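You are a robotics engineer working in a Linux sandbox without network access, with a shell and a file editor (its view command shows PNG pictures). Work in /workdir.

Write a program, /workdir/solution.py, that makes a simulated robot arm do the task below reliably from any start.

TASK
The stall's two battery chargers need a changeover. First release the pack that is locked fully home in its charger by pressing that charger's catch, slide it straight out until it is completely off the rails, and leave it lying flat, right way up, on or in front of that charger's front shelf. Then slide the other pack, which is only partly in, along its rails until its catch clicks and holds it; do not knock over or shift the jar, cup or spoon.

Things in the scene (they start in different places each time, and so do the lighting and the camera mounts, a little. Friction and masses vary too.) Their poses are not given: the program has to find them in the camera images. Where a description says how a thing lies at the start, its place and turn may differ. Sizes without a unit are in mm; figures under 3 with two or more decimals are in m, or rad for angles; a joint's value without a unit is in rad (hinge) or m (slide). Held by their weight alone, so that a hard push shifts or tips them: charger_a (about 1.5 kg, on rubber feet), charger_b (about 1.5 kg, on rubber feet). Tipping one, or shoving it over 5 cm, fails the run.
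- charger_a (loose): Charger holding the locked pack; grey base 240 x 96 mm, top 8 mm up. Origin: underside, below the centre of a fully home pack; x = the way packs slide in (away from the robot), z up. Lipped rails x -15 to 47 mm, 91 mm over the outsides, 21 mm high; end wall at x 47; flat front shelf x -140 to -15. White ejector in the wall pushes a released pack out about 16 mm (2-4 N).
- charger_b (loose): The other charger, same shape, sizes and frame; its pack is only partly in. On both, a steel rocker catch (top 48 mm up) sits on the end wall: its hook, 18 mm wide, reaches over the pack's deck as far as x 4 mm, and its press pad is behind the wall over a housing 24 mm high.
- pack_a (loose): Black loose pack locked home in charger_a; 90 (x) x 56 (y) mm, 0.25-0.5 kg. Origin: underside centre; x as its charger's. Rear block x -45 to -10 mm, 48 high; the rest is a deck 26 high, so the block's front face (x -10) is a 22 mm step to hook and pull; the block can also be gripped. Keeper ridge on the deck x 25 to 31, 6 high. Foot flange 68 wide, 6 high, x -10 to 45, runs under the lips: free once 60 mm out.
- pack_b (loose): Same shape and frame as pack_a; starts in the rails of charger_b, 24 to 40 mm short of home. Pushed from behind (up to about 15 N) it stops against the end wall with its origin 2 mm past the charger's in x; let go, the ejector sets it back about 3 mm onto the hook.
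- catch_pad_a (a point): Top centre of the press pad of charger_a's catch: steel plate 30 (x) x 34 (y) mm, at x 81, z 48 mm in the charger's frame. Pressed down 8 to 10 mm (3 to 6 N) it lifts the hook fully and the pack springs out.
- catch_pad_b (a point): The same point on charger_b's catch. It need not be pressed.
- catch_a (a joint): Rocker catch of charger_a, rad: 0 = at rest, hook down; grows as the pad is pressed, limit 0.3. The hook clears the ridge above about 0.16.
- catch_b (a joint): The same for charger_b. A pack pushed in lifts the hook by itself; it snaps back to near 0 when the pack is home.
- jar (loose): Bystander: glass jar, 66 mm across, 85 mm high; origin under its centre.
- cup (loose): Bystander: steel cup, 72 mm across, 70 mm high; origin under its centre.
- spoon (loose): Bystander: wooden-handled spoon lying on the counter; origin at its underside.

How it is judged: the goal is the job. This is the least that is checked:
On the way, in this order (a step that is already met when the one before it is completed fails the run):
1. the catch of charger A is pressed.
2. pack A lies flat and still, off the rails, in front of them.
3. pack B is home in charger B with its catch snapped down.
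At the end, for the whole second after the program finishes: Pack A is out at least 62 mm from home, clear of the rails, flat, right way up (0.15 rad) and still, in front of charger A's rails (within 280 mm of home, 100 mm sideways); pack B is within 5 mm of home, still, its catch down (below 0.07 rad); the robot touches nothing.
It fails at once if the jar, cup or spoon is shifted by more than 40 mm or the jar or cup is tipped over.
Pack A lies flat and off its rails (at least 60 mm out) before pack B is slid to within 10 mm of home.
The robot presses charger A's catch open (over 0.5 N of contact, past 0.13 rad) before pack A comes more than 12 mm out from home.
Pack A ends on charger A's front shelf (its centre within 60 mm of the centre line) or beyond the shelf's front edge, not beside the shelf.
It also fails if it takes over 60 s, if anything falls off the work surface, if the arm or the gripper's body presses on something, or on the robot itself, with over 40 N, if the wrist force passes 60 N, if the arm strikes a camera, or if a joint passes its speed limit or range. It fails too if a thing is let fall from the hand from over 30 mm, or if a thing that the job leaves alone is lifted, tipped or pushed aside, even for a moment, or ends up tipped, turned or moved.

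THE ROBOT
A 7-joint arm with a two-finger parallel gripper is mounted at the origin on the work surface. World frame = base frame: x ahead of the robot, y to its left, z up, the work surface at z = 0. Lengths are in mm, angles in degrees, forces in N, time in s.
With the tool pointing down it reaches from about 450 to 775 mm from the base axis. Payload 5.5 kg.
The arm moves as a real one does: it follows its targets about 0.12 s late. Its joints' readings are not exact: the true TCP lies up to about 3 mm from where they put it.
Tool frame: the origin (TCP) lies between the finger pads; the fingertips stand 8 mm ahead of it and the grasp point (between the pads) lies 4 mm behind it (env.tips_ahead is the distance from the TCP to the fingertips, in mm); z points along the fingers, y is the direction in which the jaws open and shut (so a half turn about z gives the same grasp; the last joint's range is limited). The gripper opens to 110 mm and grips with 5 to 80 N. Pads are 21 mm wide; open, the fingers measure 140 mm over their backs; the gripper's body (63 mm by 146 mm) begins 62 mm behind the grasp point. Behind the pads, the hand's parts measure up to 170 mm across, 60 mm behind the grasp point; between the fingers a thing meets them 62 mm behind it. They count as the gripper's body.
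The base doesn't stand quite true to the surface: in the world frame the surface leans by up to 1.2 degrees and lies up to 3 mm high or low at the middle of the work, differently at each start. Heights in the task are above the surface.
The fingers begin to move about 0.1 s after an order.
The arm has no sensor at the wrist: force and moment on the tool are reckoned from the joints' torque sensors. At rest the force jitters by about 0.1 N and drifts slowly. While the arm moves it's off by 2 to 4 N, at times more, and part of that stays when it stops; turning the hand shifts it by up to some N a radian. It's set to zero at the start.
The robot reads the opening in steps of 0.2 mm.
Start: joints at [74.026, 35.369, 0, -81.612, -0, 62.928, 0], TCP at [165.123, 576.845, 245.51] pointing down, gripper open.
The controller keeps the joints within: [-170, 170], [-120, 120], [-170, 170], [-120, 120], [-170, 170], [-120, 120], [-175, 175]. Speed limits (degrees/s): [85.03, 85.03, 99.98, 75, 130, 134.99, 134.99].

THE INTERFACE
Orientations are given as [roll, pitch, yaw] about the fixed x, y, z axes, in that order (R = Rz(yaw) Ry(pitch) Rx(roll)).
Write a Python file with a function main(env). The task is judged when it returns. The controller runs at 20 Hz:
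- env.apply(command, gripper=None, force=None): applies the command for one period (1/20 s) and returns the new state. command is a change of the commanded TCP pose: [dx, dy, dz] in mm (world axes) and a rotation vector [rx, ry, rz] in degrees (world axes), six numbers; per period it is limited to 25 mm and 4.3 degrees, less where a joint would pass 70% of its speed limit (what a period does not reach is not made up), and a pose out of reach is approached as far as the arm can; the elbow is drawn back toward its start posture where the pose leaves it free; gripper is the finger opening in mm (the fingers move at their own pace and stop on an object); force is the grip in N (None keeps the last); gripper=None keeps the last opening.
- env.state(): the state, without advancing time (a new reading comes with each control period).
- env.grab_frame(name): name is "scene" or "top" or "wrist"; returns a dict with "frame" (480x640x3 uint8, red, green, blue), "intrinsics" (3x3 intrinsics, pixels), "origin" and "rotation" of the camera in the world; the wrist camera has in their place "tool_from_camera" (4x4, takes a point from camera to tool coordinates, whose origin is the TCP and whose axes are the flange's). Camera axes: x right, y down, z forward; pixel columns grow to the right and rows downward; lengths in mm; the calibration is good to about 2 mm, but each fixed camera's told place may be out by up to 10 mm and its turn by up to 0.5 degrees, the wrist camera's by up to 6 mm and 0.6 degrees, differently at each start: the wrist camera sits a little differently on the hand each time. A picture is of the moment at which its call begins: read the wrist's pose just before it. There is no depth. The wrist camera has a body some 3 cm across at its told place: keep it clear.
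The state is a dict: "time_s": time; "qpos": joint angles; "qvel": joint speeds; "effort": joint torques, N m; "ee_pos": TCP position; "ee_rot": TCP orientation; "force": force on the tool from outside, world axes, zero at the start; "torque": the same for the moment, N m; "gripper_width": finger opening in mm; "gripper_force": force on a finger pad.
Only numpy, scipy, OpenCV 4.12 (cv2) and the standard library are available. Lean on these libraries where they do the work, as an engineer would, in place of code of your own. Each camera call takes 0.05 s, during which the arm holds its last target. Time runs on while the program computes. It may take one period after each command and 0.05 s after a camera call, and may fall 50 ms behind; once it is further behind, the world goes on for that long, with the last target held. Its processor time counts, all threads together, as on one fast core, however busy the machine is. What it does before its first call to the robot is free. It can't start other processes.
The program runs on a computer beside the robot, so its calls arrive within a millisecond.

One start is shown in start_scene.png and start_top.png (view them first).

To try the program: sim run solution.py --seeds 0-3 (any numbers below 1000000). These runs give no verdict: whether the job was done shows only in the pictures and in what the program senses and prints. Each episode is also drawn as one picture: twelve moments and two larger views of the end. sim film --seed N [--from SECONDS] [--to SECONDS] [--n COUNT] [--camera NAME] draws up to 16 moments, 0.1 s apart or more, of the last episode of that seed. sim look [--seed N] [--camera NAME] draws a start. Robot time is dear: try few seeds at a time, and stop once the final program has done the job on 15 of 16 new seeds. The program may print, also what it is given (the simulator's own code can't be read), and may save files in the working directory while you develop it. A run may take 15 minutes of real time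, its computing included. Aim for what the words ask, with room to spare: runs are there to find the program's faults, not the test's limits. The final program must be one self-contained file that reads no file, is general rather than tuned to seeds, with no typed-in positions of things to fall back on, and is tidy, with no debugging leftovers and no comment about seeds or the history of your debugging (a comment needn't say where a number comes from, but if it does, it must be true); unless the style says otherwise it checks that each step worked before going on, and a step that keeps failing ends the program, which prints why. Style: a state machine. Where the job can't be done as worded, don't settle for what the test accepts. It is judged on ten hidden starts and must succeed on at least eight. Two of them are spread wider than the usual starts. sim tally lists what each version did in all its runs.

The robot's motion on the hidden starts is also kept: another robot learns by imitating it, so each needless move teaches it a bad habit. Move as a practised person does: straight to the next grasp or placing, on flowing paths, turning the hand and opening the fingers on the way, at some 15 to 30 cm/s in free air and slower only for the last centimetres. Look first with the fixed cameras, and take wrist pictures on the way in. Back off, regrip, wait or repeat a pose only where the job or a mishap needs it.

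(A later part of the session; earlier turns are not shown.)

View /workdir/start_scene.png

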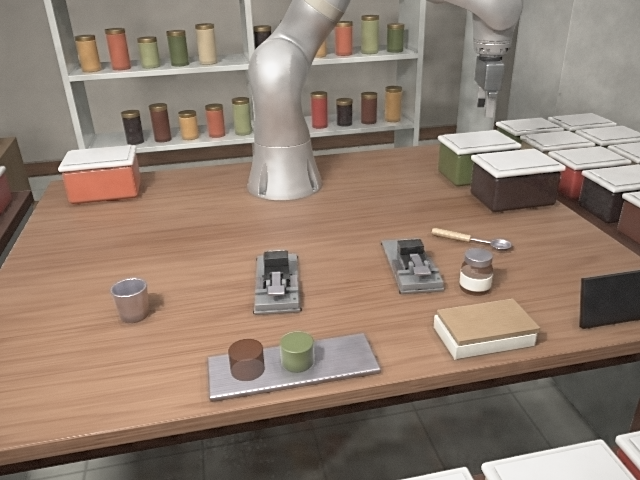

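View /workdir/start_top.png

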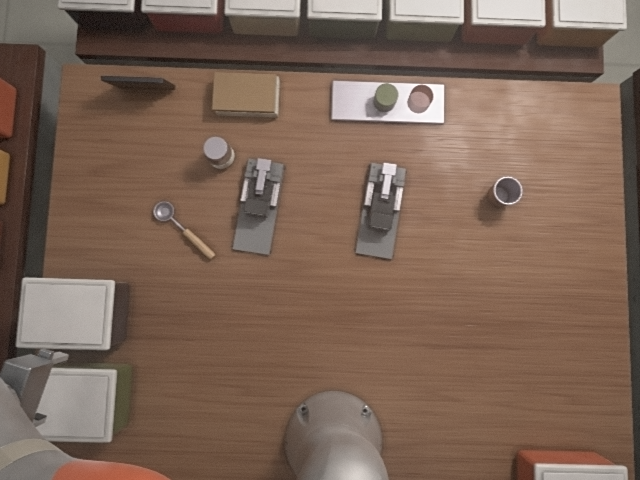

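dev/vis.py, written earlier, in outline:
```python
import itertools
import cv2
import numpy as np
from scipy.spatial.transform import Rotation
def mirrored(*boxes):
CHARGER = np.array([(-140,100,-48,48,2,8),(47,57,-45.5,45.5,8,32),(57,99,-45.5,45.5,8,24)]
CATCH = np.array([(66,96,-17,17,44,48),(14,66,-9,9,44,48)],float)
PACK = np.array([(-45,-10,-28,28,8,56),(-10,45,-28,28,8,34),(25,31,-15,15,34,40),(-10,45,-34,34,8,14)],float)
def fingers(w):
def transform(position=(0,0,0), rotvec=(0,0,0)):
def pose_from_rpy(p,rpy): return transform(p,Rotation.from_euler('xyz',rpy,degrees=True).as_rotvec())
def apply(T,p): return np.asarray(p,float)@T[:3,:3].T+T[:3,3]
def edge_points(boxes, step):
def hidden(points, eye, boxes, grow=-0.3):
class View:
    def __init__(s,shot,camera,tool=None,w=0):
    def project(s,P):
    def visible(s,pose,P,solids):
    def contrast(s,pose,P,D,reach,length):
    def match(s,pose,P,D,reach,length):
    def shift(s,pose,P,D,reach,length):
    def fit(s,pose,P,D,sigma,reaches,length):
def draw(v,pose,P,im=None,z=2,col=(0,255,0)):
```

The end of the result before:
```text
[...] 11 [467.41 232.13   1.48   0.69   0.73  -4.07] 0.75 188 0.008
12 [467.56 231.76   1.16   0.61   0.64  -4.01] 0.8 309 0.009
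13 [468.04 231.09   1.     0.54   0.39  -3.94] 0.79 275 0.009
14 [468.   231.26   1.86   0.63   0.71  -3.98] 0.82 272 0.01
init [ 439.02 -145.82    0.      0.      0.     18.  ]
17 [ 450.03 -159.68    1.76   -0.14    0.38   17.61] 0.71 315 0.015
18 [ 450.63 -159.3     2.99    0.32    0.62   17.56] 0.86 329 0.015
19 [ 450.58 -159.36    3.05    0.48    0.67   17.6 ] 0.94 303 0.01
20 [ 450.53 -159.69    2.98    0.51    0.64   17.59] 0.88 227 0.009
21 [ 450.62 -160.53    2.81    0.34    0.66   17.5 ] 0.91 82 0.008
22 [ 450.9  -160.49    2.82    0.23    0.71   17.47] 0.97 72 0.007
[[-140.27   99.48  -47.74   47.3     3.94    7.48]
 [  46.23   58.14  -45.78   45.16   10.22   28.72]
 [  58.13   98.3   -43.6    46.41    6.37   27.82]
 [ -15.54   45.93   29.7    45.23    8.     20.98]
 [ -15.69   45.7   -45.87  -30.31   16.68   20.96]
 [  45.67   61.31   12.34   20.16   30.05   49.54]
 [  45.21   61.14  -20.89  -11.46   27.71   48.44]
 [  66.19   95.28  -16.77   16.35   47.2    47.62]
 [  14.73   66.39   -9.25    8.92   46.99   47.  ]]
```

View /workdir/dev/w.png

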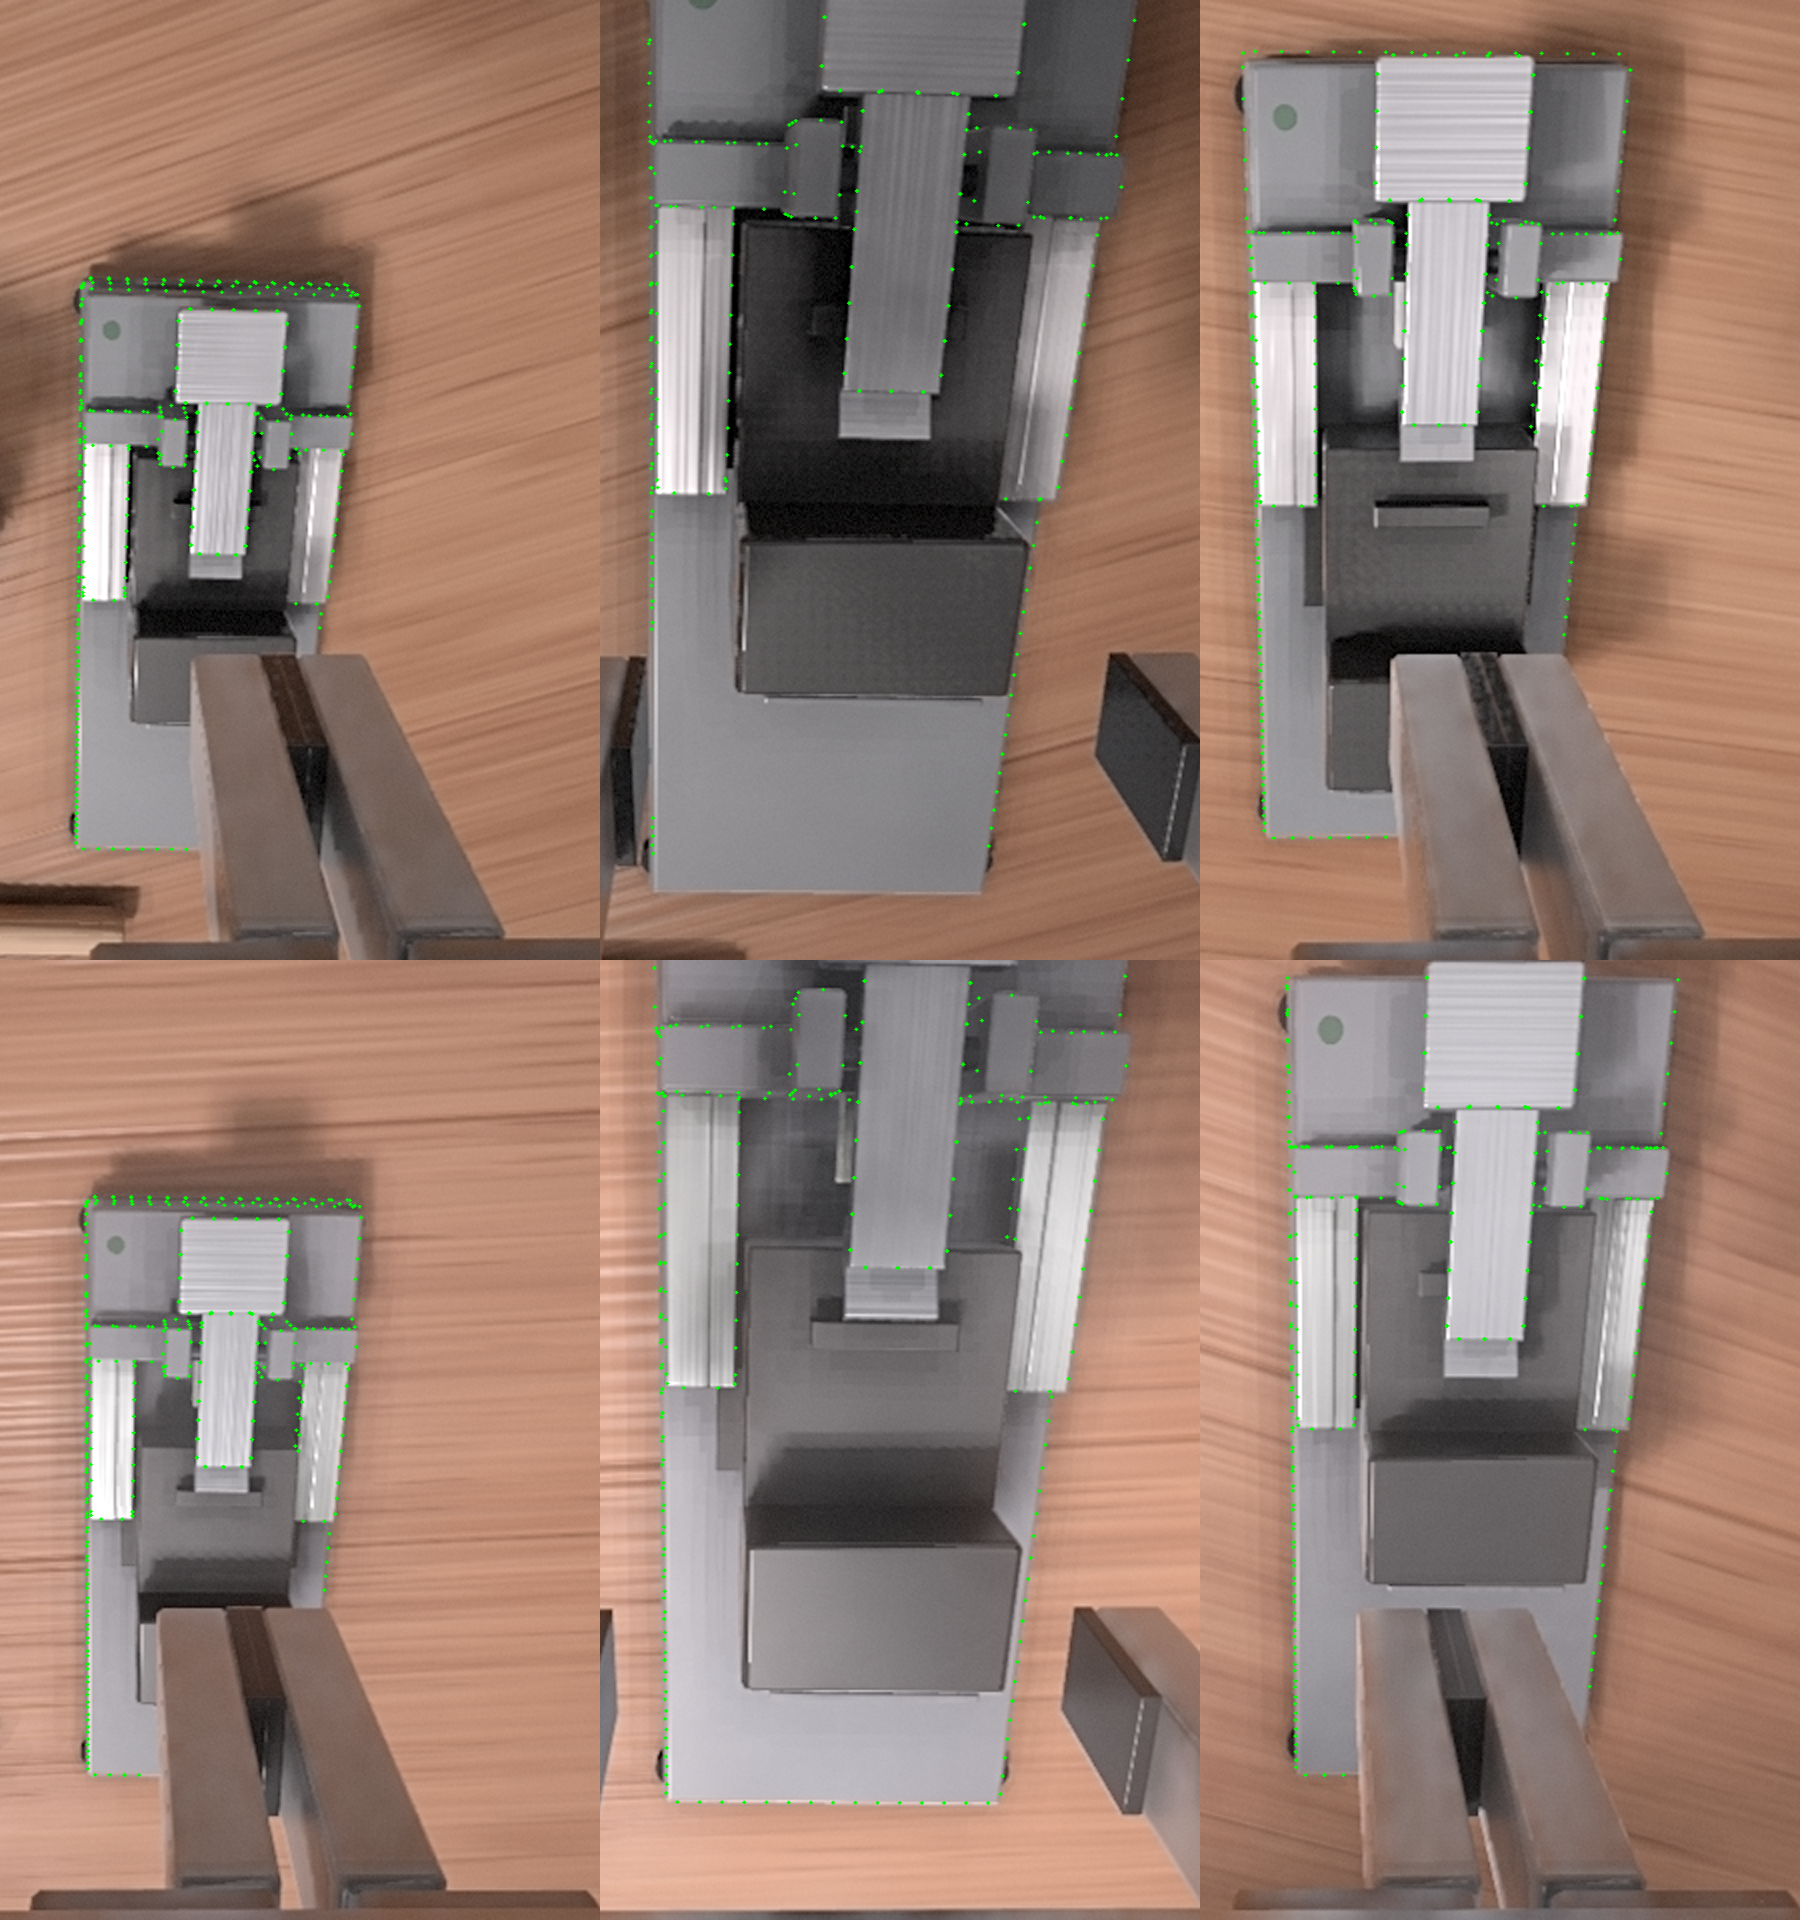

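```bash
cd /workdir; cat > solution.py <<'E'
"""Battery changeover: release and withdraw the locked pack, then latch the other one.

The top camera finds both chargers. Wrist pictures taken on the move refine their
poses by fitting box models to image edges, and show whether each step worked.
Lengths are in mm, angles in rad, forces in N; poses are 4x4 matrices.
"""
import itertools
from dataclasses import dataclass
from typing import Optional

import cv2
import numpy as np
from numpy.linalg import inv, norm
from scipy.interpolate import interp1d
from scipy.ndimage import uniform_filter1d
from scipy.spatial.transform import Rotation

cv2.setNumThreads(1)


# ------------------------------------------------------------------ geometry

def transform(position=(0, 0, 0), rotvec=(0, 0, 0)):
    pose = np.eye(4)
    pose[:3, :3] = cv2.Rodrigues(np.array(rotvec, float))[0]
    pose[:3, 3] = position
    return pose


def pose_from_rpy(position, rpy_degrees):
    return transform(position, Rotation.from_euler("xyz", rpy_degrees, degrees=True).as_rotvec())


def rotvec_of(matrix):
    return Rotation.from_matrix(matrix[:3, :3]).as_rotvec()


def carry(pose, points):
    return np.asarray(points, float) @ pose[:3, :3].T + pose[:3, 3]


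def mirrored(*boxes):
    """Each box (x0, x1, y0, y1, z0, z1) together with its mirror image in y."""
    return [box for x0, x1, y0, y1, z0, z1 in boxes
            for box in ((x0, x1, y0, y1, z0, z1), (x0, x1, -y1, -y0, z0, z1))]


def box_edges(boxes, step, top_only=True):
    """The boxes' edges cut into short pieces: an (n, 2, 3) array of centres and spans."""
    pieces = []
    for box in boxes.reshape(-1, 3, 2):
        for a, b in itertools.combinations(np.array(list(itertools.product(*box))), 2):
            if (a != b).sum() == 1 and (a[2] == box[2, 1] or not top_only):
                count = int(norm(b - a) / step)
                pieces += [(a + (b - a) * (k + 0.5) / count, (b - a) / count) for k in range(count)]
    return np.array(pieces)


def hidden(points, eye, boxes, grow):
    """Which points have one of the boxes, grown by a margin, on their way to the eye."""
    ray = (eye - points).T[:, :, None] + 1e-9
    low = ((boxes[:, 0::2] - grow).T[:, None] - points.T[:, :, None]) / ray
    high = ((boxes[:, 1::2] + grow).T[:, None] - points.T[:, :, None]) / ray
    enter, leave = np.minimum(low, high).max(0), np.maximum(low, high).min(0)
    return (leave > np.maximum(enter, 0)).any(1)


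# Shapes in the charger's frame, with the pack at home and the catch at rest.
BODY = np.array([(-140, 100, -48, 48, 2, 8),                    # base
                 (47, 59, -45.5, 45.5, 8, 29),                  # end wall
                 (59, 99, -45.5, 45.5, 8, 24),                  # housing
                 *mirrored((-15, 47, 30, 45.5, 8, 21),          # rails
                           (46, 61, 12, 20, 29, 48))], float)   # pivot posts
CATCH = np.array([(66, 96, -17, 17, 44, 48),                    # press pad
                  (15, 66, -9, 9, 44, 48)], float)              # hook arm
PACK = np.array([(-45, -10, -28, 28, 8, 56),                    # rear block
                 (-10, 45, -28, 28, 8, 34),                     # deck
                 (25, 31, -15, 15, 34, 40),                     # keeper ridge
                 (-10, 45, -34, 34, 8, 14)], float)             # foot flange
CHARGER = np.vstack([BODY, CATCH])
CATCH_PIVOT = np.array([53.0, 0.0, 44.0])
PAD_X, PAD_TOP = 81.0, 48.0
BLOCK_REAR, BLOCK_MIDDLE, BLOCK_TOP, BLOCK_WIDTH = -45.0, -27.5, 56.0, 56.0
CHARGER_EDGES = box_edges(CHARGER, 5)
CATCH_EDGES = box_edges(CATCH, 4)
PACK_EDGES = box_edges(PACK, 8)
FINGER_HALF = 10.4


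def finger_boxes(opening):
    """Pads and fingers in the tool frame."""
    y = opening / 2
    return np.array(mirrored((-FINGER_HALF, FINGER_HALF, y, y + 3, -19, 8),
                             (-10, 10, y + 3, y + 15, -50, 8)))


# ------------------------------------------------------------------ perception

class View:
    """One picture with its camera's pose; for a wrist picture also the hand that blocks it."""

    def __init__(self, shot, camera, tool=None, opening=0.0):
        self.intrinsics = np.array(shot["intrinsics"])
        self.frame = shot["frame"]
        self.camera, self.tool, self.opening = camera, tool, opening
        logarithm = cv2.LUT(self.frame, np.log(np.arange(256, dtype=np.float32) + 30))
        brightness_and_warmth = np.array([[1 / 3, 1 / 3, 1 / 3], [1, 0, -1]])
        self.image = cv2.transform(logarithm, brightness_and_warmth)

    def project(self, pose, points):
        seen = carry(inv(self.camera) @ pose, points) @ self.intrinsics.T
        return seen[..., :2] / np.maximum(seen[..., 2:], 1)

    def visible(self, pose, points, solids):
        pixels, eye = self.project(pose, points), self.camera[:3, 3]
        seen = ((pixels > 4) & (pixels < np.array(self.frame.shape[1::-1]) - 5)).all(1)
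        seen[seen] = ~hidden(points[seen], carry(inv(pose), eye), solids, -0.3)
        if self.tool is not None:
            hand = np.vstack([finger_boxes(self.opening), (-14, 14, -85, 85, -70, -48)])
            to_tool = inv(self.tool)
            seen[seen] = ~hidden(carry(to_tool @ pose, points[seen]), carry(to_tool, eye), hand, 1.5)
        return seen

    def contrast(self, pose, edges, reach):
        """Each edge piece's pixel, its image normal, and the contrast along that normal."""
        pixels = self.project(pose, edges[:, 0])
        along = self.project(pose, edges.sum(1)) - pixels
        normals = along[:, ::-1] * (1, -1) / (norm(along, axis=1, keepdims=True) + 1e-9)
        grid = pixels[:, None] + normals[:, None] * np.arange(-reach - 1, reach + 2)[:, None]
        profile = np.mean([cv2.remap(self.image, np.float32(grid + along[:, None] * share), None,
                                     cv2.INTER_LINEAR, borderMode=cv2.BORDER_REPLICATE)
                           for share in (-0.375, -0.125, 0.125, 0.375)], axis=0)
        return pixels, normals, norm(profile[:, 2:] - profile[:, :-2], axis=2)

    def match(self, pose, edges, reach):
        """Pixels, normals, distances to the best nearby image edges, and trust in those."""
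        pixels, normals, contrast = self.contrast(pose, edges, reach + 1)
        offsets, middle = np.arange(-reach, reach + 1), contrast[:, 1:-1]
        peaks = (middle >= contrast[:, :-2]) & (middle >= contrast[:, 2:])
        best = (np.sqrt(middle) * peaks * np.exp(-(offsets / reach) ** 2)).argmax(1)
        rows = np.arange(len(best))
        before, peak, after = (contrast[rows, best + k] for k in range(3))
        subpixel = np.clip(0.5 * (after - before) / (2 * peak - before - after + 1e-6), -0.5, 0.5)
        trust = np.clip((peak - 0.03) / 0.12, 0, 1) * peaks[rows, best]
        return pixels, normals, offsets[best] + subpixel, trust

    def align(self, pose, edges, reach):
        """Shift a model across the picture, by up to `reach` pixels, onto the most edges."""
        wide = int(1.5 * reach)
        _, normals, contrast = self.contrast(pose, edges, wide)
        contrast = cv2.GaussianBlur(np.minimum(contrast, 0.3), (7, 1), 1.5)
        shifts = np.mgrid[-reach:reach + 1:2, -reach:reach + 1:2].reshape(2, -1)
        votes = np.take_along_axis(contrast, np.rint(normals @ shifts).astype(int) + wide, 1).sum(0)
        depth = carry(inv(self.camera) @ pose, edges[:, 0])[:, 2].mean()
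        shift = shifts[:, votes.argmax()] * depth / self.intrinsics[0, 0]
        return transform(self.camera[:3, :2] @ shift) @ pose

    def fit(self, guess, edges, spread, reaches=(8, 5, 3, 2, 2)):
        """Robust pose fit within about `spread` of the guess; also the share of edges met."""
        prior, change, pose = np.diag(np.array(spread) ** -2.0), np.zeros(6), guess
        for reach in reaches:
            pixels, normals, miss, trust = self.match(pose, edges, reach)
            nudged = [self.project(pose @ transform(d[:3], d[3:]), edges[:, 0]) for d in np.eye(6) * 1e-4]
            jacobian = ((np.array(nudged) - pixels) * normals).sum(2).T / 1e-4
            step = np.zeros(6)
            for scale in reach * np.array([1, 0.5, 0.25, 0.25]):
                weighted = jacobian.T * trust / (2 + 2 * ((miss - jacobian @ step) / scale) ** 2) ** 2
                step = np.linalg.solve(weighted @ jacobian + prior, weighted @ miss - prior @ change)
            change += step
            pose = guess @ transform(change[:3], change[3:])
        return pose, np.mean((abs(miss - jacobian @ step) < 1) & (trust > 0.2))

    def support(self, pose, edges):
        """From 0 to 1 for each edge piece: how clearly the picture shows an edge there."""
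        return np.minimum(self.contrast(pose, edges, 1)[2] @ (0.25, 0.5, 0.25) / 0.25, 1)


@dataclass
class Charger:
    pose: np.ndarray
    out: float = 0.0          # how far its pack is from home
    seen_close: bool = False

    def frame(self):
        return self.pose

    def pack_frame(self):
        return self.pose @ transform((-self.out, 0, 0))

    def visible_edges(self, view):
        solids = np.vstack([CHARGER, PACK - self.out * np.array([1, 1, 0, 0, 0, 0])])
        return CHARGER_EDGES[view.visible(self.pose, CHARGER_EDGES[:, 0], solids)]

    def pack_scores(self, view, outs):
        """How well the picture shows a flat, upright pack at each distance from home."""
        eye = carry(inv(self.pack_frame()), view.camera[:3, 3])
        edges = np.tile(PACK_EDGES[~hidden(PACK_EDGES[:, 0], eye, PACK, -0.3)], (len(outs), 1, 1, 1))
        edges[:, :, 0, 0] -= outs[:, None]
        edges = edges.reshape(-1, 2, 3)
        crosswise = edges[:, 1, 1] != 0
        weight = view.visible(self.pose, edges[:, 0], CHARGER[1:]) * np.where(crosswise, 1, 0.3)
        score = weight * view.support(self.pose, edges)
        return score.reshape(len(outs), -1).sum(1) / (weight.reshape(len(outs), -1).sum(1) + 5)

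    def catch_angle(self, view):
        edges = CATCH_EDGES[view.visible(self.pose, CATCH_EDGES[:, 0], CHARGER)]
        if len(edges) < 10:
            return None
        angles = np.arange(-0.04, 0.3, 0.02)
        hinged = [self.pose @ transform(CATCH_PIVOT, (0, a, 0)) @ transform(-CATCH_PIVOT) for a in angles]
        return angles[np.argmax([np.sqrt(view.contrast(pose, edges, 0)[2]).sum() for pose in hinged])]

    def update(self, view):
        """Refine the charger's pose and its pack's place; False if the picture shows too little."""
        edges = self.visible_edges(view)
        if len(edges) < 50:
            return False
        if self.seen_close:
            pose, quality = view.fit(self.pose, edges, (2, 2, 1.5, 0.005, 0.005, 0.01))
        else:
            pose, quality = view.fit(view.align(self.pose, edges, 40), edges, (6, 6, 6, 0.012, 0.012, 0.03))
        if quality < 0.5:
            return False
        self.pose, self.seen_close = pose, True
        outs = np.arange(-4.0, 100.0)
        scores = self.pack_scores(view, outs)
        if scores.max() < 0.25:
            return False
        self.out = outs[scores.argmax()]
        return True


def grey_slabs(view):
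    """Poses of the two best charger-sized grey patches on the wood ahead of the robot."""
    cell = 4.0
    x, y = np.mgrid[160:960:cell, -640:640:cell]
    pixels = view.project(np.eye(4), np.dstack([x, y, np.full_like(x, 12)]))
    plan = np.float32(cv2.remap(cv2.GaussianBlur(view.frame, (0, 0), 0.7), np.float32(pixels),
                                None, cv2.INTER_LINEAR))
    warmth = (plan[..., 0] - plan[..., 2]) / (plan[..., 0] + plan[..., 2] + 10)
    grey = np.clip(2 - 2.5 * warmth / np.median(warmth), 0, 1)
    u, v = np.mgrid[-38:39, -38:39] * cell
    yaws, scores = np.radians(np.arange(-48, 49, 3)), []
    for yaw in yaws:
        along, across = abs(u * np.cos(yaw) + v * np.sin(yaw)), abs(v * np.cos(yaw) - u * np.sin(yaw))
        slab = (along < 120) & (across < 48)
        rim = (along < 136) & (across < 64) & ~slab
        scores.append(cv2.filter2D(grey, -1, np.float32(slab / slab.sum() - rim / rim.sum())))
    scores = np.array(scores) * ((x > 280) & (abs(y) < 500) & (np.hypot(x, y) < 800))
    poses = []
    while len(poses) < 2 and scores.max() > 0.5:
        k, i, j = np.unravel_index(scores.argmax(), scores.shape)
        centre = transform((x[i, j], y[i, j], 0), (0, 0, yaws[k]))
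        poses.append(centre @ transform((-BODY[0, :2].mean(), 0, 0)))
        scores[:, np.hypot(x - x[i, j], y - y[i, j]) < 100] = 0
    return poses


def find_chargers(view):
    """The charger with the locked pack and the other one, or None."""
    chargers = [Charger(pose, out=16.0) for pose in grey_slabs(view)]
    if len(chargers) < 2:
        return None
    outs, looks_locked = np.arange(-3.0, 46.0), []
    for charger in chargers:
        charger.pose, _ = view.fit(charger.pose, charger.visible_edges(view),
                                   (4, 4, 0.1, 1e-3, 1e-3, 0.04), reaches=(3, 2, 2))
        scores = charger.pack_scores(view, outs)
        looks_locked.append(scores[outs < 6].max() - scores[outs > 20].max())
        charger.out = outs[(scores * (outs > 20)).argmax()]
    locked, other = chargers if looks_locked[0] > looks_locked[1] else chargers[::-1]
    locked.out = 0.0
    return locked, other


def find_wrist_mount(shot, opening):
    """The wrist camera's true pose on the tool, from where it sees the fingers, or None."""
    view, boxes = View(shot, np.array(shot["tool_from_camera"])), finger_boxes(opening)
    edges = box_edges(boxes, 3, top_only=False)
    edges = edges[view.visible(np.eye(4), edges[:, 0], boxes) & (edges[:, 0, 2] > -45)]
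    hand, quality = view.fit(view.align(np.eye(4), edges, 30), edges, (4, 4, 4, 0.006, 0.006, 0.006))
    return inv(hand) @ view.camera if quality > 0.45 else None


# ------------------------------------------------------------------ motion

PERIOD = 0.05
BLEND_TIME = 0.3                  # corners, starts and stops are rounded over this time
TURN_SPEED = np.radians(50)
STEP_LIMITS = np.array([24.0, np.radians(4.1)])
JOINT_STEP_LIMITS = 0.6 * PERIOD * np.radians([85, 85, 100, 75, 130, 135, 135])
JOINT_AXES = np.array([(0, 0, 1), (0, 1, 0), (0, 0, 1), (0, -1, 0), (0, 0, 1), (0, 1, 0), (0, 0, 1)])
LINK_LENGTHS = (360, 420, 0, 400, 0, 0, 275.5)
WRIST_RADII = (435.0, 745.0)      # where the wrist keeps the elbow well inside its range
FULL_OPENING = 110.0


@dataclass
class Way:
    """A waypoint, with the speed and the finger opening for the leg that leads to it."""
    position: tuple
    speed: float
    opening: Optional[float] = None


def hand_rotation(lean):
    """Fingers down and jaws across the charger, the wrist leaning away from the robot."""
    return transform(rotvec=(0, np.pi + lean, 0))


def lean_to_reach(frame, x):
    """The least lean that makes the point x on a frame's centre line easy to reach."""
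    leans = np.radians(np.arange(-25, 36))
    wrists = carry(frame, np.outer(x + LINK_LENGTHS[-1] * np.sin(leans), (1, 0, 0)))
    radii = norm(wrists[:, :2], axis=1)
    return leans[np.argmin(abs(radii - np.clip(radii, *WRIST_RADII)) + abs(leans))]


class Arm:
    def __init__(self, env):
        self.env = env
        self.command = self.tool()
        self.mount = None

    def read(self, key):
        return np.array(self.env.state()[key])

    def tool(self):
        return pose_from_rpy(self.read("ee_pos"), self.read("ee_rot"))

    def position_in(self, frame):
        return carry(inv(frame), self.command[:3, 3])

    def wrist_view(self):
        tool, opening = self.tool(), self.read("gripper_width")
        return View(self.env.grab_frame("wrist"), tool @ self.mount, tool, opening)

    def jacobian(self):
        link, joints = np.eye(4), []
        for axis, angle, length in zip(JOINT_AXES, np.radians(self.read("qpos")), LINK_LENGTHS):
            joints.append((link[:3, :3] @ axis, link[:3, 3]))
            link = link @ transform(rotvec=axis * angle) @ transform((0, 0, length))
        axes, origins = np.array(joints).transpose(1, 0, 2)
        return np.hstack([np.cross(axes, link[:3, 3] - origins), axes]).T

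    def step(self, target, opening=None):
        """One period toward the target, in a step small enough for the controller to take whole."""
        move = target[:3, 3] - self.command[:3, 3]
        turn = rotvec_of(target[:3, :3] @ self.command[:3, :3].T)
        joint_step = np.linalg.pinv(self.jacobian()) @ np.r_[move, turn]
        excess = max(1, *(abs(joint_step) / JOINT_STEP_LIMITS), *((norm(move), norm(turn)) / STEP_LIMITS))
        move, turn = move / excess, turn / excess
        self.command[:3, 3] += move
        self.command[:3, :3] = transform(rotvec=turn)[:3, :3] @ self.command[:3, :3]
        self.env.apply(np.r_[move, np.degrees(turn)], gripper=opening, force=GRIP_FORCE)

    def hold(self, until, timeout, opening=None):
        """Keep the pose until a condition holds; False if it doesn't in time."""
        for _ in range(round(timeout / PERIOD)):
            self.step(self.command, opening)
            if until():
                return True
        return False

    def plan(self, frame, ways, lean, turn_leg):
        """A rounded path in a frame: its duration, and a function of time giving
        position, turn still to make, distance still to go, and legs done."""
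        points = np.array([self.position_in(frame), *(way.position for way in ways)])
        turn = rotvec_of(inv(frame) @ self.command @ inv(hand_rotation(lean)))
        lengths = norm(np.diff(points, axis=0), axis=1)
        spans = lengths / [way.speed for way in ways] + 1e-3
        spans[turn_leg] = max(spans[turn_leg], norm(turn) / TURN_SPEED)
        legs, times = np.arange(len(points)), np.r_[0, spans.cumsum()]
        knots = np.c_[points, np.outer(legs <= turn_leg, turn), lengths.sum() - np.r_[0, lengths.cumsum()], legs]
        tick = 0.005
        clock = np.arange(0, times[-1] + BLEND_TIME + tick, tick)
        sharp = interp1d(times, knots, axis=0)(np.clip(clock - BLEND_TIME / 2, 0, times[-1]))
        rounded = uniform_filter1d(sharp, round(BLEND_TIME / tick), axis=0, mode="nearest")
        return clock[-1], interp1d(clock, rounded, axis=0, bounds_error=False, fill_value=rounded[-1])

    def glide(self, anchor, ways, lean, turn_leg=0, looks=()):
        """Flow through waypoints given in the frame anchor(), following it as it is refined.

        The hand turns during leg `turn_leg`. A wrist picture is taken as the distance to go
        passes each of `looks`. Each period yields the current leg and the picture or None.
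        """
        frame, looks = anchor(), sorted(looks)
        duration, path = self.plan(frame, ways, lean, turn_leg)
        clock = 0.0
        while clock < duration:
            clock += PERIOD
            look = bool(looks) and path(clock)[6] <= looks[-1]
            # A picture costs a period, whose travel is shared between the steps around it.
            sample = path(clock + look * PERIOD / 2)
            leg = min(int(sample[7]), len(ways) - 1)
            gap = inv(frame) @ anchor()
            share = min(0.4, 4 / (norm(gap[:3, 3]) + 1e-9))
            frame = frame @ transform(gap[:3, 3] * share, rotvec_of(gap) * share)
            self.step(frame @ transform(sample[:3], sample[3:6]) @ hand_rotation(lean), ways[leg].opening)
            if look:
                looks.pop()
                clock += PERIOD
            yield leg, self.wrist_view() if look else None


# ------------------------------------------------------------------ the job

FAST, MEDIUM, SLOW, CREEP = 260.0, 160.0, 70.0, 20.0    # mm/s
TRAVEL_Z = 120.0        # TCP height that clears the jar and the cup
HOP_Z = 84.0            # TCP height that clears the pack and the catch
WORK_Z = 42.0           # TCP height for gripping and pushing the block
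PRESS_DEPTH, PRESS_FORCE = 10.0, 8.0
GRIP_OPENING, GRIP_FORCE = 78.0, 20.0
EJECTED, WITHDRAWN, SEATED = 16.0, 78.0, -2.5           # pack distances from home
JAM_FORCE = 25.0
ATTEMPTS = 3


class Changeover:
    """The state machine. Each state does a step, checks it, and returns the next state."""

    def __init__(self, env):
        self.env, self.arm = env, Arm(env)
        self.a = self.b = None
        self.lean = 0.0
        self.failures = {}

    def run(self):
        state = self.survey
        while state:
            state = state()

    def retry(self, state, reason):
        """The state that mends a failed step, or the end once that has been tried enough."""
        self.failures[state] = self.failures.get(state, 0) + 1
        if self.failures[state] >= ATTEMPTS:
            print(f"Stopping: {reason}.")
            return None
        print(f"Trying again: {reason}.")
        return state

    def above(self, frame, height):
        """The point straight over the hand, at least at the given height in a frame."""
        x, y, z = self.arm.position_in(frame)
        return x, y, max(z, height)

    def survey(self):
        """Find the chargers from above, and the wrist camera's place on the hand."""
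        top = self.env.grab_frame("top")
        chargers = find_chargers(View(top, pose_from_rpy(top["origin"], top["rotation"])))
        if chargers is None:
            return self.retry(self.survey, "the top camera doesn't show two chargers")
        self.a, self.b = chargers
        opening = min(self.arm.read("gripper_width"), FULL_OPENING)
        self.arm.mount = find_wrist_mount(self.env.grab_frame("wrist"), opening)
        if self.arm.mount is None:
            return self.retry(self.survey, "the wrist camera doesn't show the fingers")
        return self.press_catch

    def press_catch(self):
        """Sweep in over charger A and press its pad with the shut fingertips' near edge."""
        arm, a, b = self.arm, self.a, self.b
        again = self.failures.get(self.press_catch, 0)
        x, touch = PAD_X + FINGER_HALF - 1, PAD_TOP + self.env.tips_ahead
        ways = [Way((x - 35, 0, 150), FAST, 0), Way((x, 0, touch + 25), MEDIUM), Way((x, 0, touch + 1), SLOW),
                Way((x, 0, touch - PRESS_DEPTH - 2 * again), CREEP)]
        self.lean = lean_to_reach(a.pose, x)
        first_guess, seen = a.pose, False
        for leg, view in arm.glide(a.frame, ways, self.lean, looks=(200, 130, 70)):
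            if view and a.update(view):
                seen = True
            if leg < 3:
                free_force = arm.read("force")
            if leg >= 2 and not seen:
                return self.retry(self.press_catch, "the wrist camera doesn't show charger A")
            if leg >= 2 and a.out > 20 and not again:
                self.a, self.b, b.out = b, a, 0.0
                return self.retry(self.press_catch, "this charger's pack is not the locked one")
            if (arm.read("force") - free_force)[2] > PRESS_FORCE + 3 * again:
                break
        if not b.seen_close:
            # The top camera's error is much the same at both chargers.
            b.pose = transform((a.pose - first_guess)[:3, 3] * (1, 1, 0.5)) @ b.pose
        return self.grip_pack

    def grip_pack(self):
        """Hop over to pack A, see on the way that it has sprung out, and grip its block."""
        arm, a = self.arm, self.a
        a.out = max(a.out, EJECTED)
        self.lean = lean_to_reach(a.pose, BLOCK_MIDDLE - WITHDRAWN)
        ways = [Way(self.above(a.pack_frame(), HOP_Z - 8), MEDIUM),
                Way((BLOCK_MIDDLE + 5, 0, HOP_Z), MEDIUM, GRIP_OPENING), Way((BLOCK_MIDDLE, 0, WORK_Z), 110)]
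        seen = False
        for leg, view in arm.glide(a.pack_frame, ways, self.lean, turn_leg=1, looks=(90, 55)):
            if view and a.update(view):
                seen = True
            if leg == 2 and not seen:
                return self.retry(self.grip_pack, "the wrist camera doesn't show pack A")
            if leg == 2 and a.out < 5:
                return self.retry(self.press_catch, "pack A is still locked")

        def gripped():
            return (arm.read("gripper_force") > GRIP_FORCE / 2
                    and abs(arm.read("gripper_width") - BLOCK_WIDTH) < 4)

        if not arm.hold(gripped, 1.0, BLOCK_WIDTH - 12):
            self.let_go()
            return self.retry(self.grip_pack, "the fingers didn't close on pack A's block")
        return self.withdraw_pack

    def let_go(self):
        return self.arm.hold(lambda: self.arm.read("gripper_width") > BLOCK_WIDTH + 4, 1.0, GRIP_OPENING)

    def withdraw_pack(self):
        """Slide pack A straight out of the rails and leave it on the shelf."""
        arm, a = self.arm, self.a
        goal = (BLOCK_MIDDLE - WITHDRAWN, 0, WORK_Z)
        free_force = arm.read("force")
        for _ in arm.glide(a.frame, [Way(goal, 100)], self.lean):
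            if norm(arm.read("force") - free_force) > JAM_FORCE:
                self.let_go()
                return self.retry(self.grip_pack, "pack A jams in its rails")
        arm.hold(lambda: norm(arm.read("ee_pos") - arm.command[:3, 3]) < 3, 0.3)
        if not self.let_go():
            return self.retry(self.withdraw_pack, "the fingers don't open")
        a.out = WITHDRAWN
        return self.push_pack

    def push_pack(self):
        """Rise, see that pack A lies clear, drop in behind pack B and push it home."""
        arm, a, b = self.arm, self.a, self.b
        again = self.failures.get(self.push_pack, 0)
        self.lean = max(0.0, lean_to_reach(b.pack_frame(), BLOCK_REAR - 30))
        # A leaning finger meets the block at its top edge.
        touch = BLOCK_REAR - FINGER_HALF / np.cos(self.lean) - (BLOCK_TOP - WORK_Z) * np.tan(self.lean)
        ways = [Way(self.above(b.pack_frame(), TRAVEL_Z), MEDIUM), Way((touch - 12, 0, TRAVEL_Z), FAST, 0),
                Way((touch - 12, 0, WORK_Z), 130)]
        corners = np.array([way.position for way in ways])
        across, down = norm(np.diff(corners, axis=0), axis=1)
        looks = (down + 45, down - 5, down - 40) + (() if again else (across + down + 5,))
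        a_clear, seen = bool(again), False
        for _, view in arm.glide(b.pack_frame, ways, self.lean, turn_leg=1, looks=looks):
            if view and not a_clear:
                a_clear = a.update(view) and a.out > WITHDRAWN - 10
                if not a_clear:
                    return self.retry(self.grip_pack, "pack A isn't seen lying clear of the rails")
            elif view and b.update(view):
                seen = True
        if not seen:
            return self.retry(self.push_pack, "the wrist camera doesn't show pack B")
        free_force = arm.read("force")
        ways = [Way((touch - 4, 0, WORK_Z), SLOW), Way((touch - SEATED + 1.5 * again, 0, WORK_Z), CREEP)]
        for _ in arm.glide(b.frame, ways, self.lean):
            if norm(arm.read("force") - free_force) > JAM_FORCE:
                break
        return self.check_latch

    def check_latch(self):
        """Lift the hand clear and see that pack B stays home under a lowered catch."""
        arm, b = self.arm, self.b
        x = arm.position_in(b.pose)[0]
        b.out = 0.0
        ways = [Way((x - 10, 0, WORK_Z + 6), SLOW), Way((x - 10, 0, HOP_Z + 20), MEDIUM)]
        for _ in arm.glide(b.frame, ways, self.lean):
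            pass
        view = arm.wrist_view()
        if not b.update(view) or b.out > 3:
            return self.retry(self.push_pack, "pack B isn't seen at home")
        angle = b.catch_angle(view)
        if angle is None or angle > 0.07:
            return self.retry(self.push_pack, "charger B's catch isn't seen to be down")
        print(f"Done: pack A lies {self.a.out:.0f} mm out; pack B is latched {b.out:.0f} mm from home.")
        return None


def main(env):
    Changeover(env).run()
E
cat > dev/t5.py <<'E'
import sys;sys.path.insert(0,'/workdir')
from solution import *
from vis import show
import pickle,time
np.set_printoptions(suppress=True,linewidth=150,precision=2)
truth='LRLRRLLRLRLL'
for i in range(12):
    d=pickle.load(open(f'cap{i}.pkl','rb'));t=time.process_time();top=d['top'];v=View(top,pose_from_rpy(top['origin'],top['rotation']))
    a,b=find_chargers(v);t=time.process_time()-t;o=np.arange(-3.,46);m=[]
    for c in (a,b):
        s=c.pack_scores(v,o);m+=[s[o<6].max()-s[o>20].max()]
    print(i,'LR'[int(a.pose[1,3]<b.pose[1,3])]==truth[i],np.array(m),b.out,show(a.pose),show(b.pose),round(t,2))
for w in (0,1):
    r=pickle.load(open(f'w{w}.pkl','rb'));top=r[0]['top'];r=r[1:]
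    C=sorted(find_chargers(View(top,pose_from_rpy(top['origin'],top['rotation']))),key=lambda c:-c.pose[1,3]);M=find_wrist_mount(r[0][1],110)
    for c,idx in zip(C,((6,7,8,9,12,13,14),(17,18,19,20,21,22))):
        for i in idx:
            s,f=r[i];t=time.process_time();tool=pose_from_rpy(s['ee_pos'],s['ee_rot']);v=View(f,tool@M,tool,s['gripper_width'])
            ok=c.update(v);t=time.process_time()-t;o=np.arange(-4.,100);sc=c.pack_scores(v,o)
            print(i,ok,show(c.pose),c.out,np.array([v.fit(c.pose,c.visible_edges(v),[1e-3]*6,(2,))[1],sc.max(),sc[abs(o-c.out)>4].max(),t]),c.catch_angle(v))
E
cd dev; OPENBLAS_NUM_THREADS=1 python3 t5.py
```

```text
0 True [ 0.26 -0.07] 40.0 [583.27 237.26   0.     0.     0.   -19.82] [ 560.68 -109.27   -0.      0.      0.      8.47] 0.14
1 True [ 0.12 -0.23] 25.0 [ 440.82 -144.62   -0.      0.      0.     17.85] [458.57 243.19  -0.     0.    -0.    -3.97] 0.13
2 True [ 0.1 -0.1] 29.0 [570.81 169.    -0.     0.     0.   -16.35] [571.27 -46.23  -0.     0.     0.   -18.19] 0.11
3 True [ 0.13 -0.11] 31.0 [ 498.83 -114.02   -0.     -0.     -0.      2.93] [479.13 211.74  -0.     0.    -0.   -13.38] 0.12
4 True [ 0.18 -0.24] 23.0 [ 587.4  -180.3    -0.      0.     -0.     -9.14] [523.86 140.96  -0.     0.     0.   -18.86] 0.12
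5 True [ 0.21 -0.32] 26.0 [589.34 202.44  -0.    -0.    -0.   -17.72] [ 500.25 -121.19   -0.      0.      0.    -13.65] 0.12
6 True [ 0.21 -0.17] 22.0 [515.03 239.31   0.    -0.     0.    -4.7 ] [552.08 -60.96  -0.     0.     0.    -6.42] 0.12
7 True [ 0.12 -0.08] 34.0 [ 527.37 -250.64   -0.     -0.     -0.    -10.87] [493.48 133.49  -0.    -0.     0.    12.91] 0.12
8 True [ 0.21 -0.13] 37.0 [552.4  246.71  -0.     0.     0.    11.53] [485.2  -64.53  -0.    -0.     0.    -5.24] 0.12
9 True [ 0.24 -0.13] 27.0 [504.3  -10.96  -0.     0.    -0.    10.98] [626.59 169.48  -0.    -0.    -0.    16.3 ] 0.12
10 True [ 0.18 -0.14] 34.0 [577.92  88.16  -0.    -0.    -0.   -18.58] [ 470.39 -237.59   -0.      0.     -0.    -14.53] 0.12
11 True [ 0.19 -0.04] 27.0 [510.3   76.8   -0.    -0.    -0.   -14.75] [ 453.37 -213.93   -0.      0.      0.     13.23] 0.12
6 True [576.45 237.03   5.87   0.29   0.16 -19.77] 1.0 [0.83 0.63 0.32 0.03] 0.04
7 True [576.59 237.36   5.89   0.31   0.17 -19.81] 2.0 [0.76 0.64 0.41 0.03] 0.019999999999999997
8 True [576.74 237.39   5.9    0.33   0.16 -19.81] 2.0 [0.72 0.59 0.39 0.02] 0.019999999999999997
9 True [577.03 236.93   5.89   0.35   0.17 -19.76] 1.0 [0.65 0.53 0.39 0.02] -0.02
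12 True [576.82 236.34   5.94   0.41   0.18 -19.82] 2.0 [0.66 0.41 0.39 0.02] -0.02
13 True [576.5  235.9    6.07   0.49   0.18 -19.84] 1.0 [0.72 0.56 0.29 0.02] 0.04
14 True [576.58 235.97   6.35   0.58   0.18 -19.95] 1.0 [0.73 0.65 0.29 0.02] 0.04
17 True [ 556.   -109.39    1.7     0.36   -0.29    8.39] 40.0 [0.58 0.6  0.34 0.03] 0.0
18 True [ 556.19 -109.7     2.03    0.44   -0.21    8.58] 40.0 [0.78 0.47 0.38 0.03] 0.04
19 True [ 556.27 -109.7     2.04    0.53   -0.17    8.61] 39.0 [0.75 0.51 0.37 0.03] 0.04
20 True [ 556.51 -110.2     2.2     0.58   -0.16    8.58] 40.0 [0.77 0.51 0.35 0.03] 0.04
21 True [ 556.6  -110.82    1.69    0.6    -0.17    8.63] 40.0 [0.81 0.62 0.37 0.02] None
22 True [ 556.6  -110.82    1.53    0.62   -0.17    8.64] 40.0 [0.86 0.58 0.34 0.02] None
6 True [467.01 231.28   0.38  -0.02   0.25  -3.83] 28.0 [0.76 0.43 0.34 0.03] 0.0
7 True [466.67 231.51   0.19  -0.04   0.29  -3.84] 28.0 [0.74 0.43 0.38 0.03] 0.07999999999999999
8 True [467.15 231.5    0.28  -0.06   0.33  -3.85] 28.0 [0.71 0.43 0.4  0.02] 0.019999999999999997
9 True [467.18 231.46   0.35  -0.07   0.34  -3.83] 28.0 [0.74 0.43 0.34 0.02] 0.04
12 True [467.24 231.11   0.39  -0.12   0.35  -3.85] 28.0 [0.64 0.35 0.26 0.02] 0.0
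13 True [467.49 230.49   0.33  -0.14   0.35  -3.82] 29.0 [0.73 0.4  0.23 0.02] 0.019999999999999997
14 True [467.2  230.72   0.96  -0.19   0.42  -4.11] 28.0 [0.57 0.42 0.25 0.02] 0.0
17 True [ 449.52 -160.14    0.79    0.05    0.21   17.68] 1.0 [0.62 0.41 0.22 0.03] -0.02
18 True [ 450.05 -160.08    0.7     0.03    0.23   17.56] 1.0 [0.76 0.44 0.31 0.03] 0.04
19 True [ 450.05 -160.17    0.94    0.01    0.23   17.54] 1.0 [0.78 0.48 0.34 0.02] 0.04
20 True [ 450.21 -160.44    1.2    -0.01    0.21   17.52] 1.0 [0.84 0.41 0.26 0.02] 0.04
21 True [ 450.75 -160.8     1.21   -0.01    0.22   17.51] 1.0 [0.9  0.47 0.22 0.02] None
22 True [ 450.56 -160.95    1.09   -0.03    0.24   17.49] 1.0 [0.89 0.5  0.22 0.02] None
```

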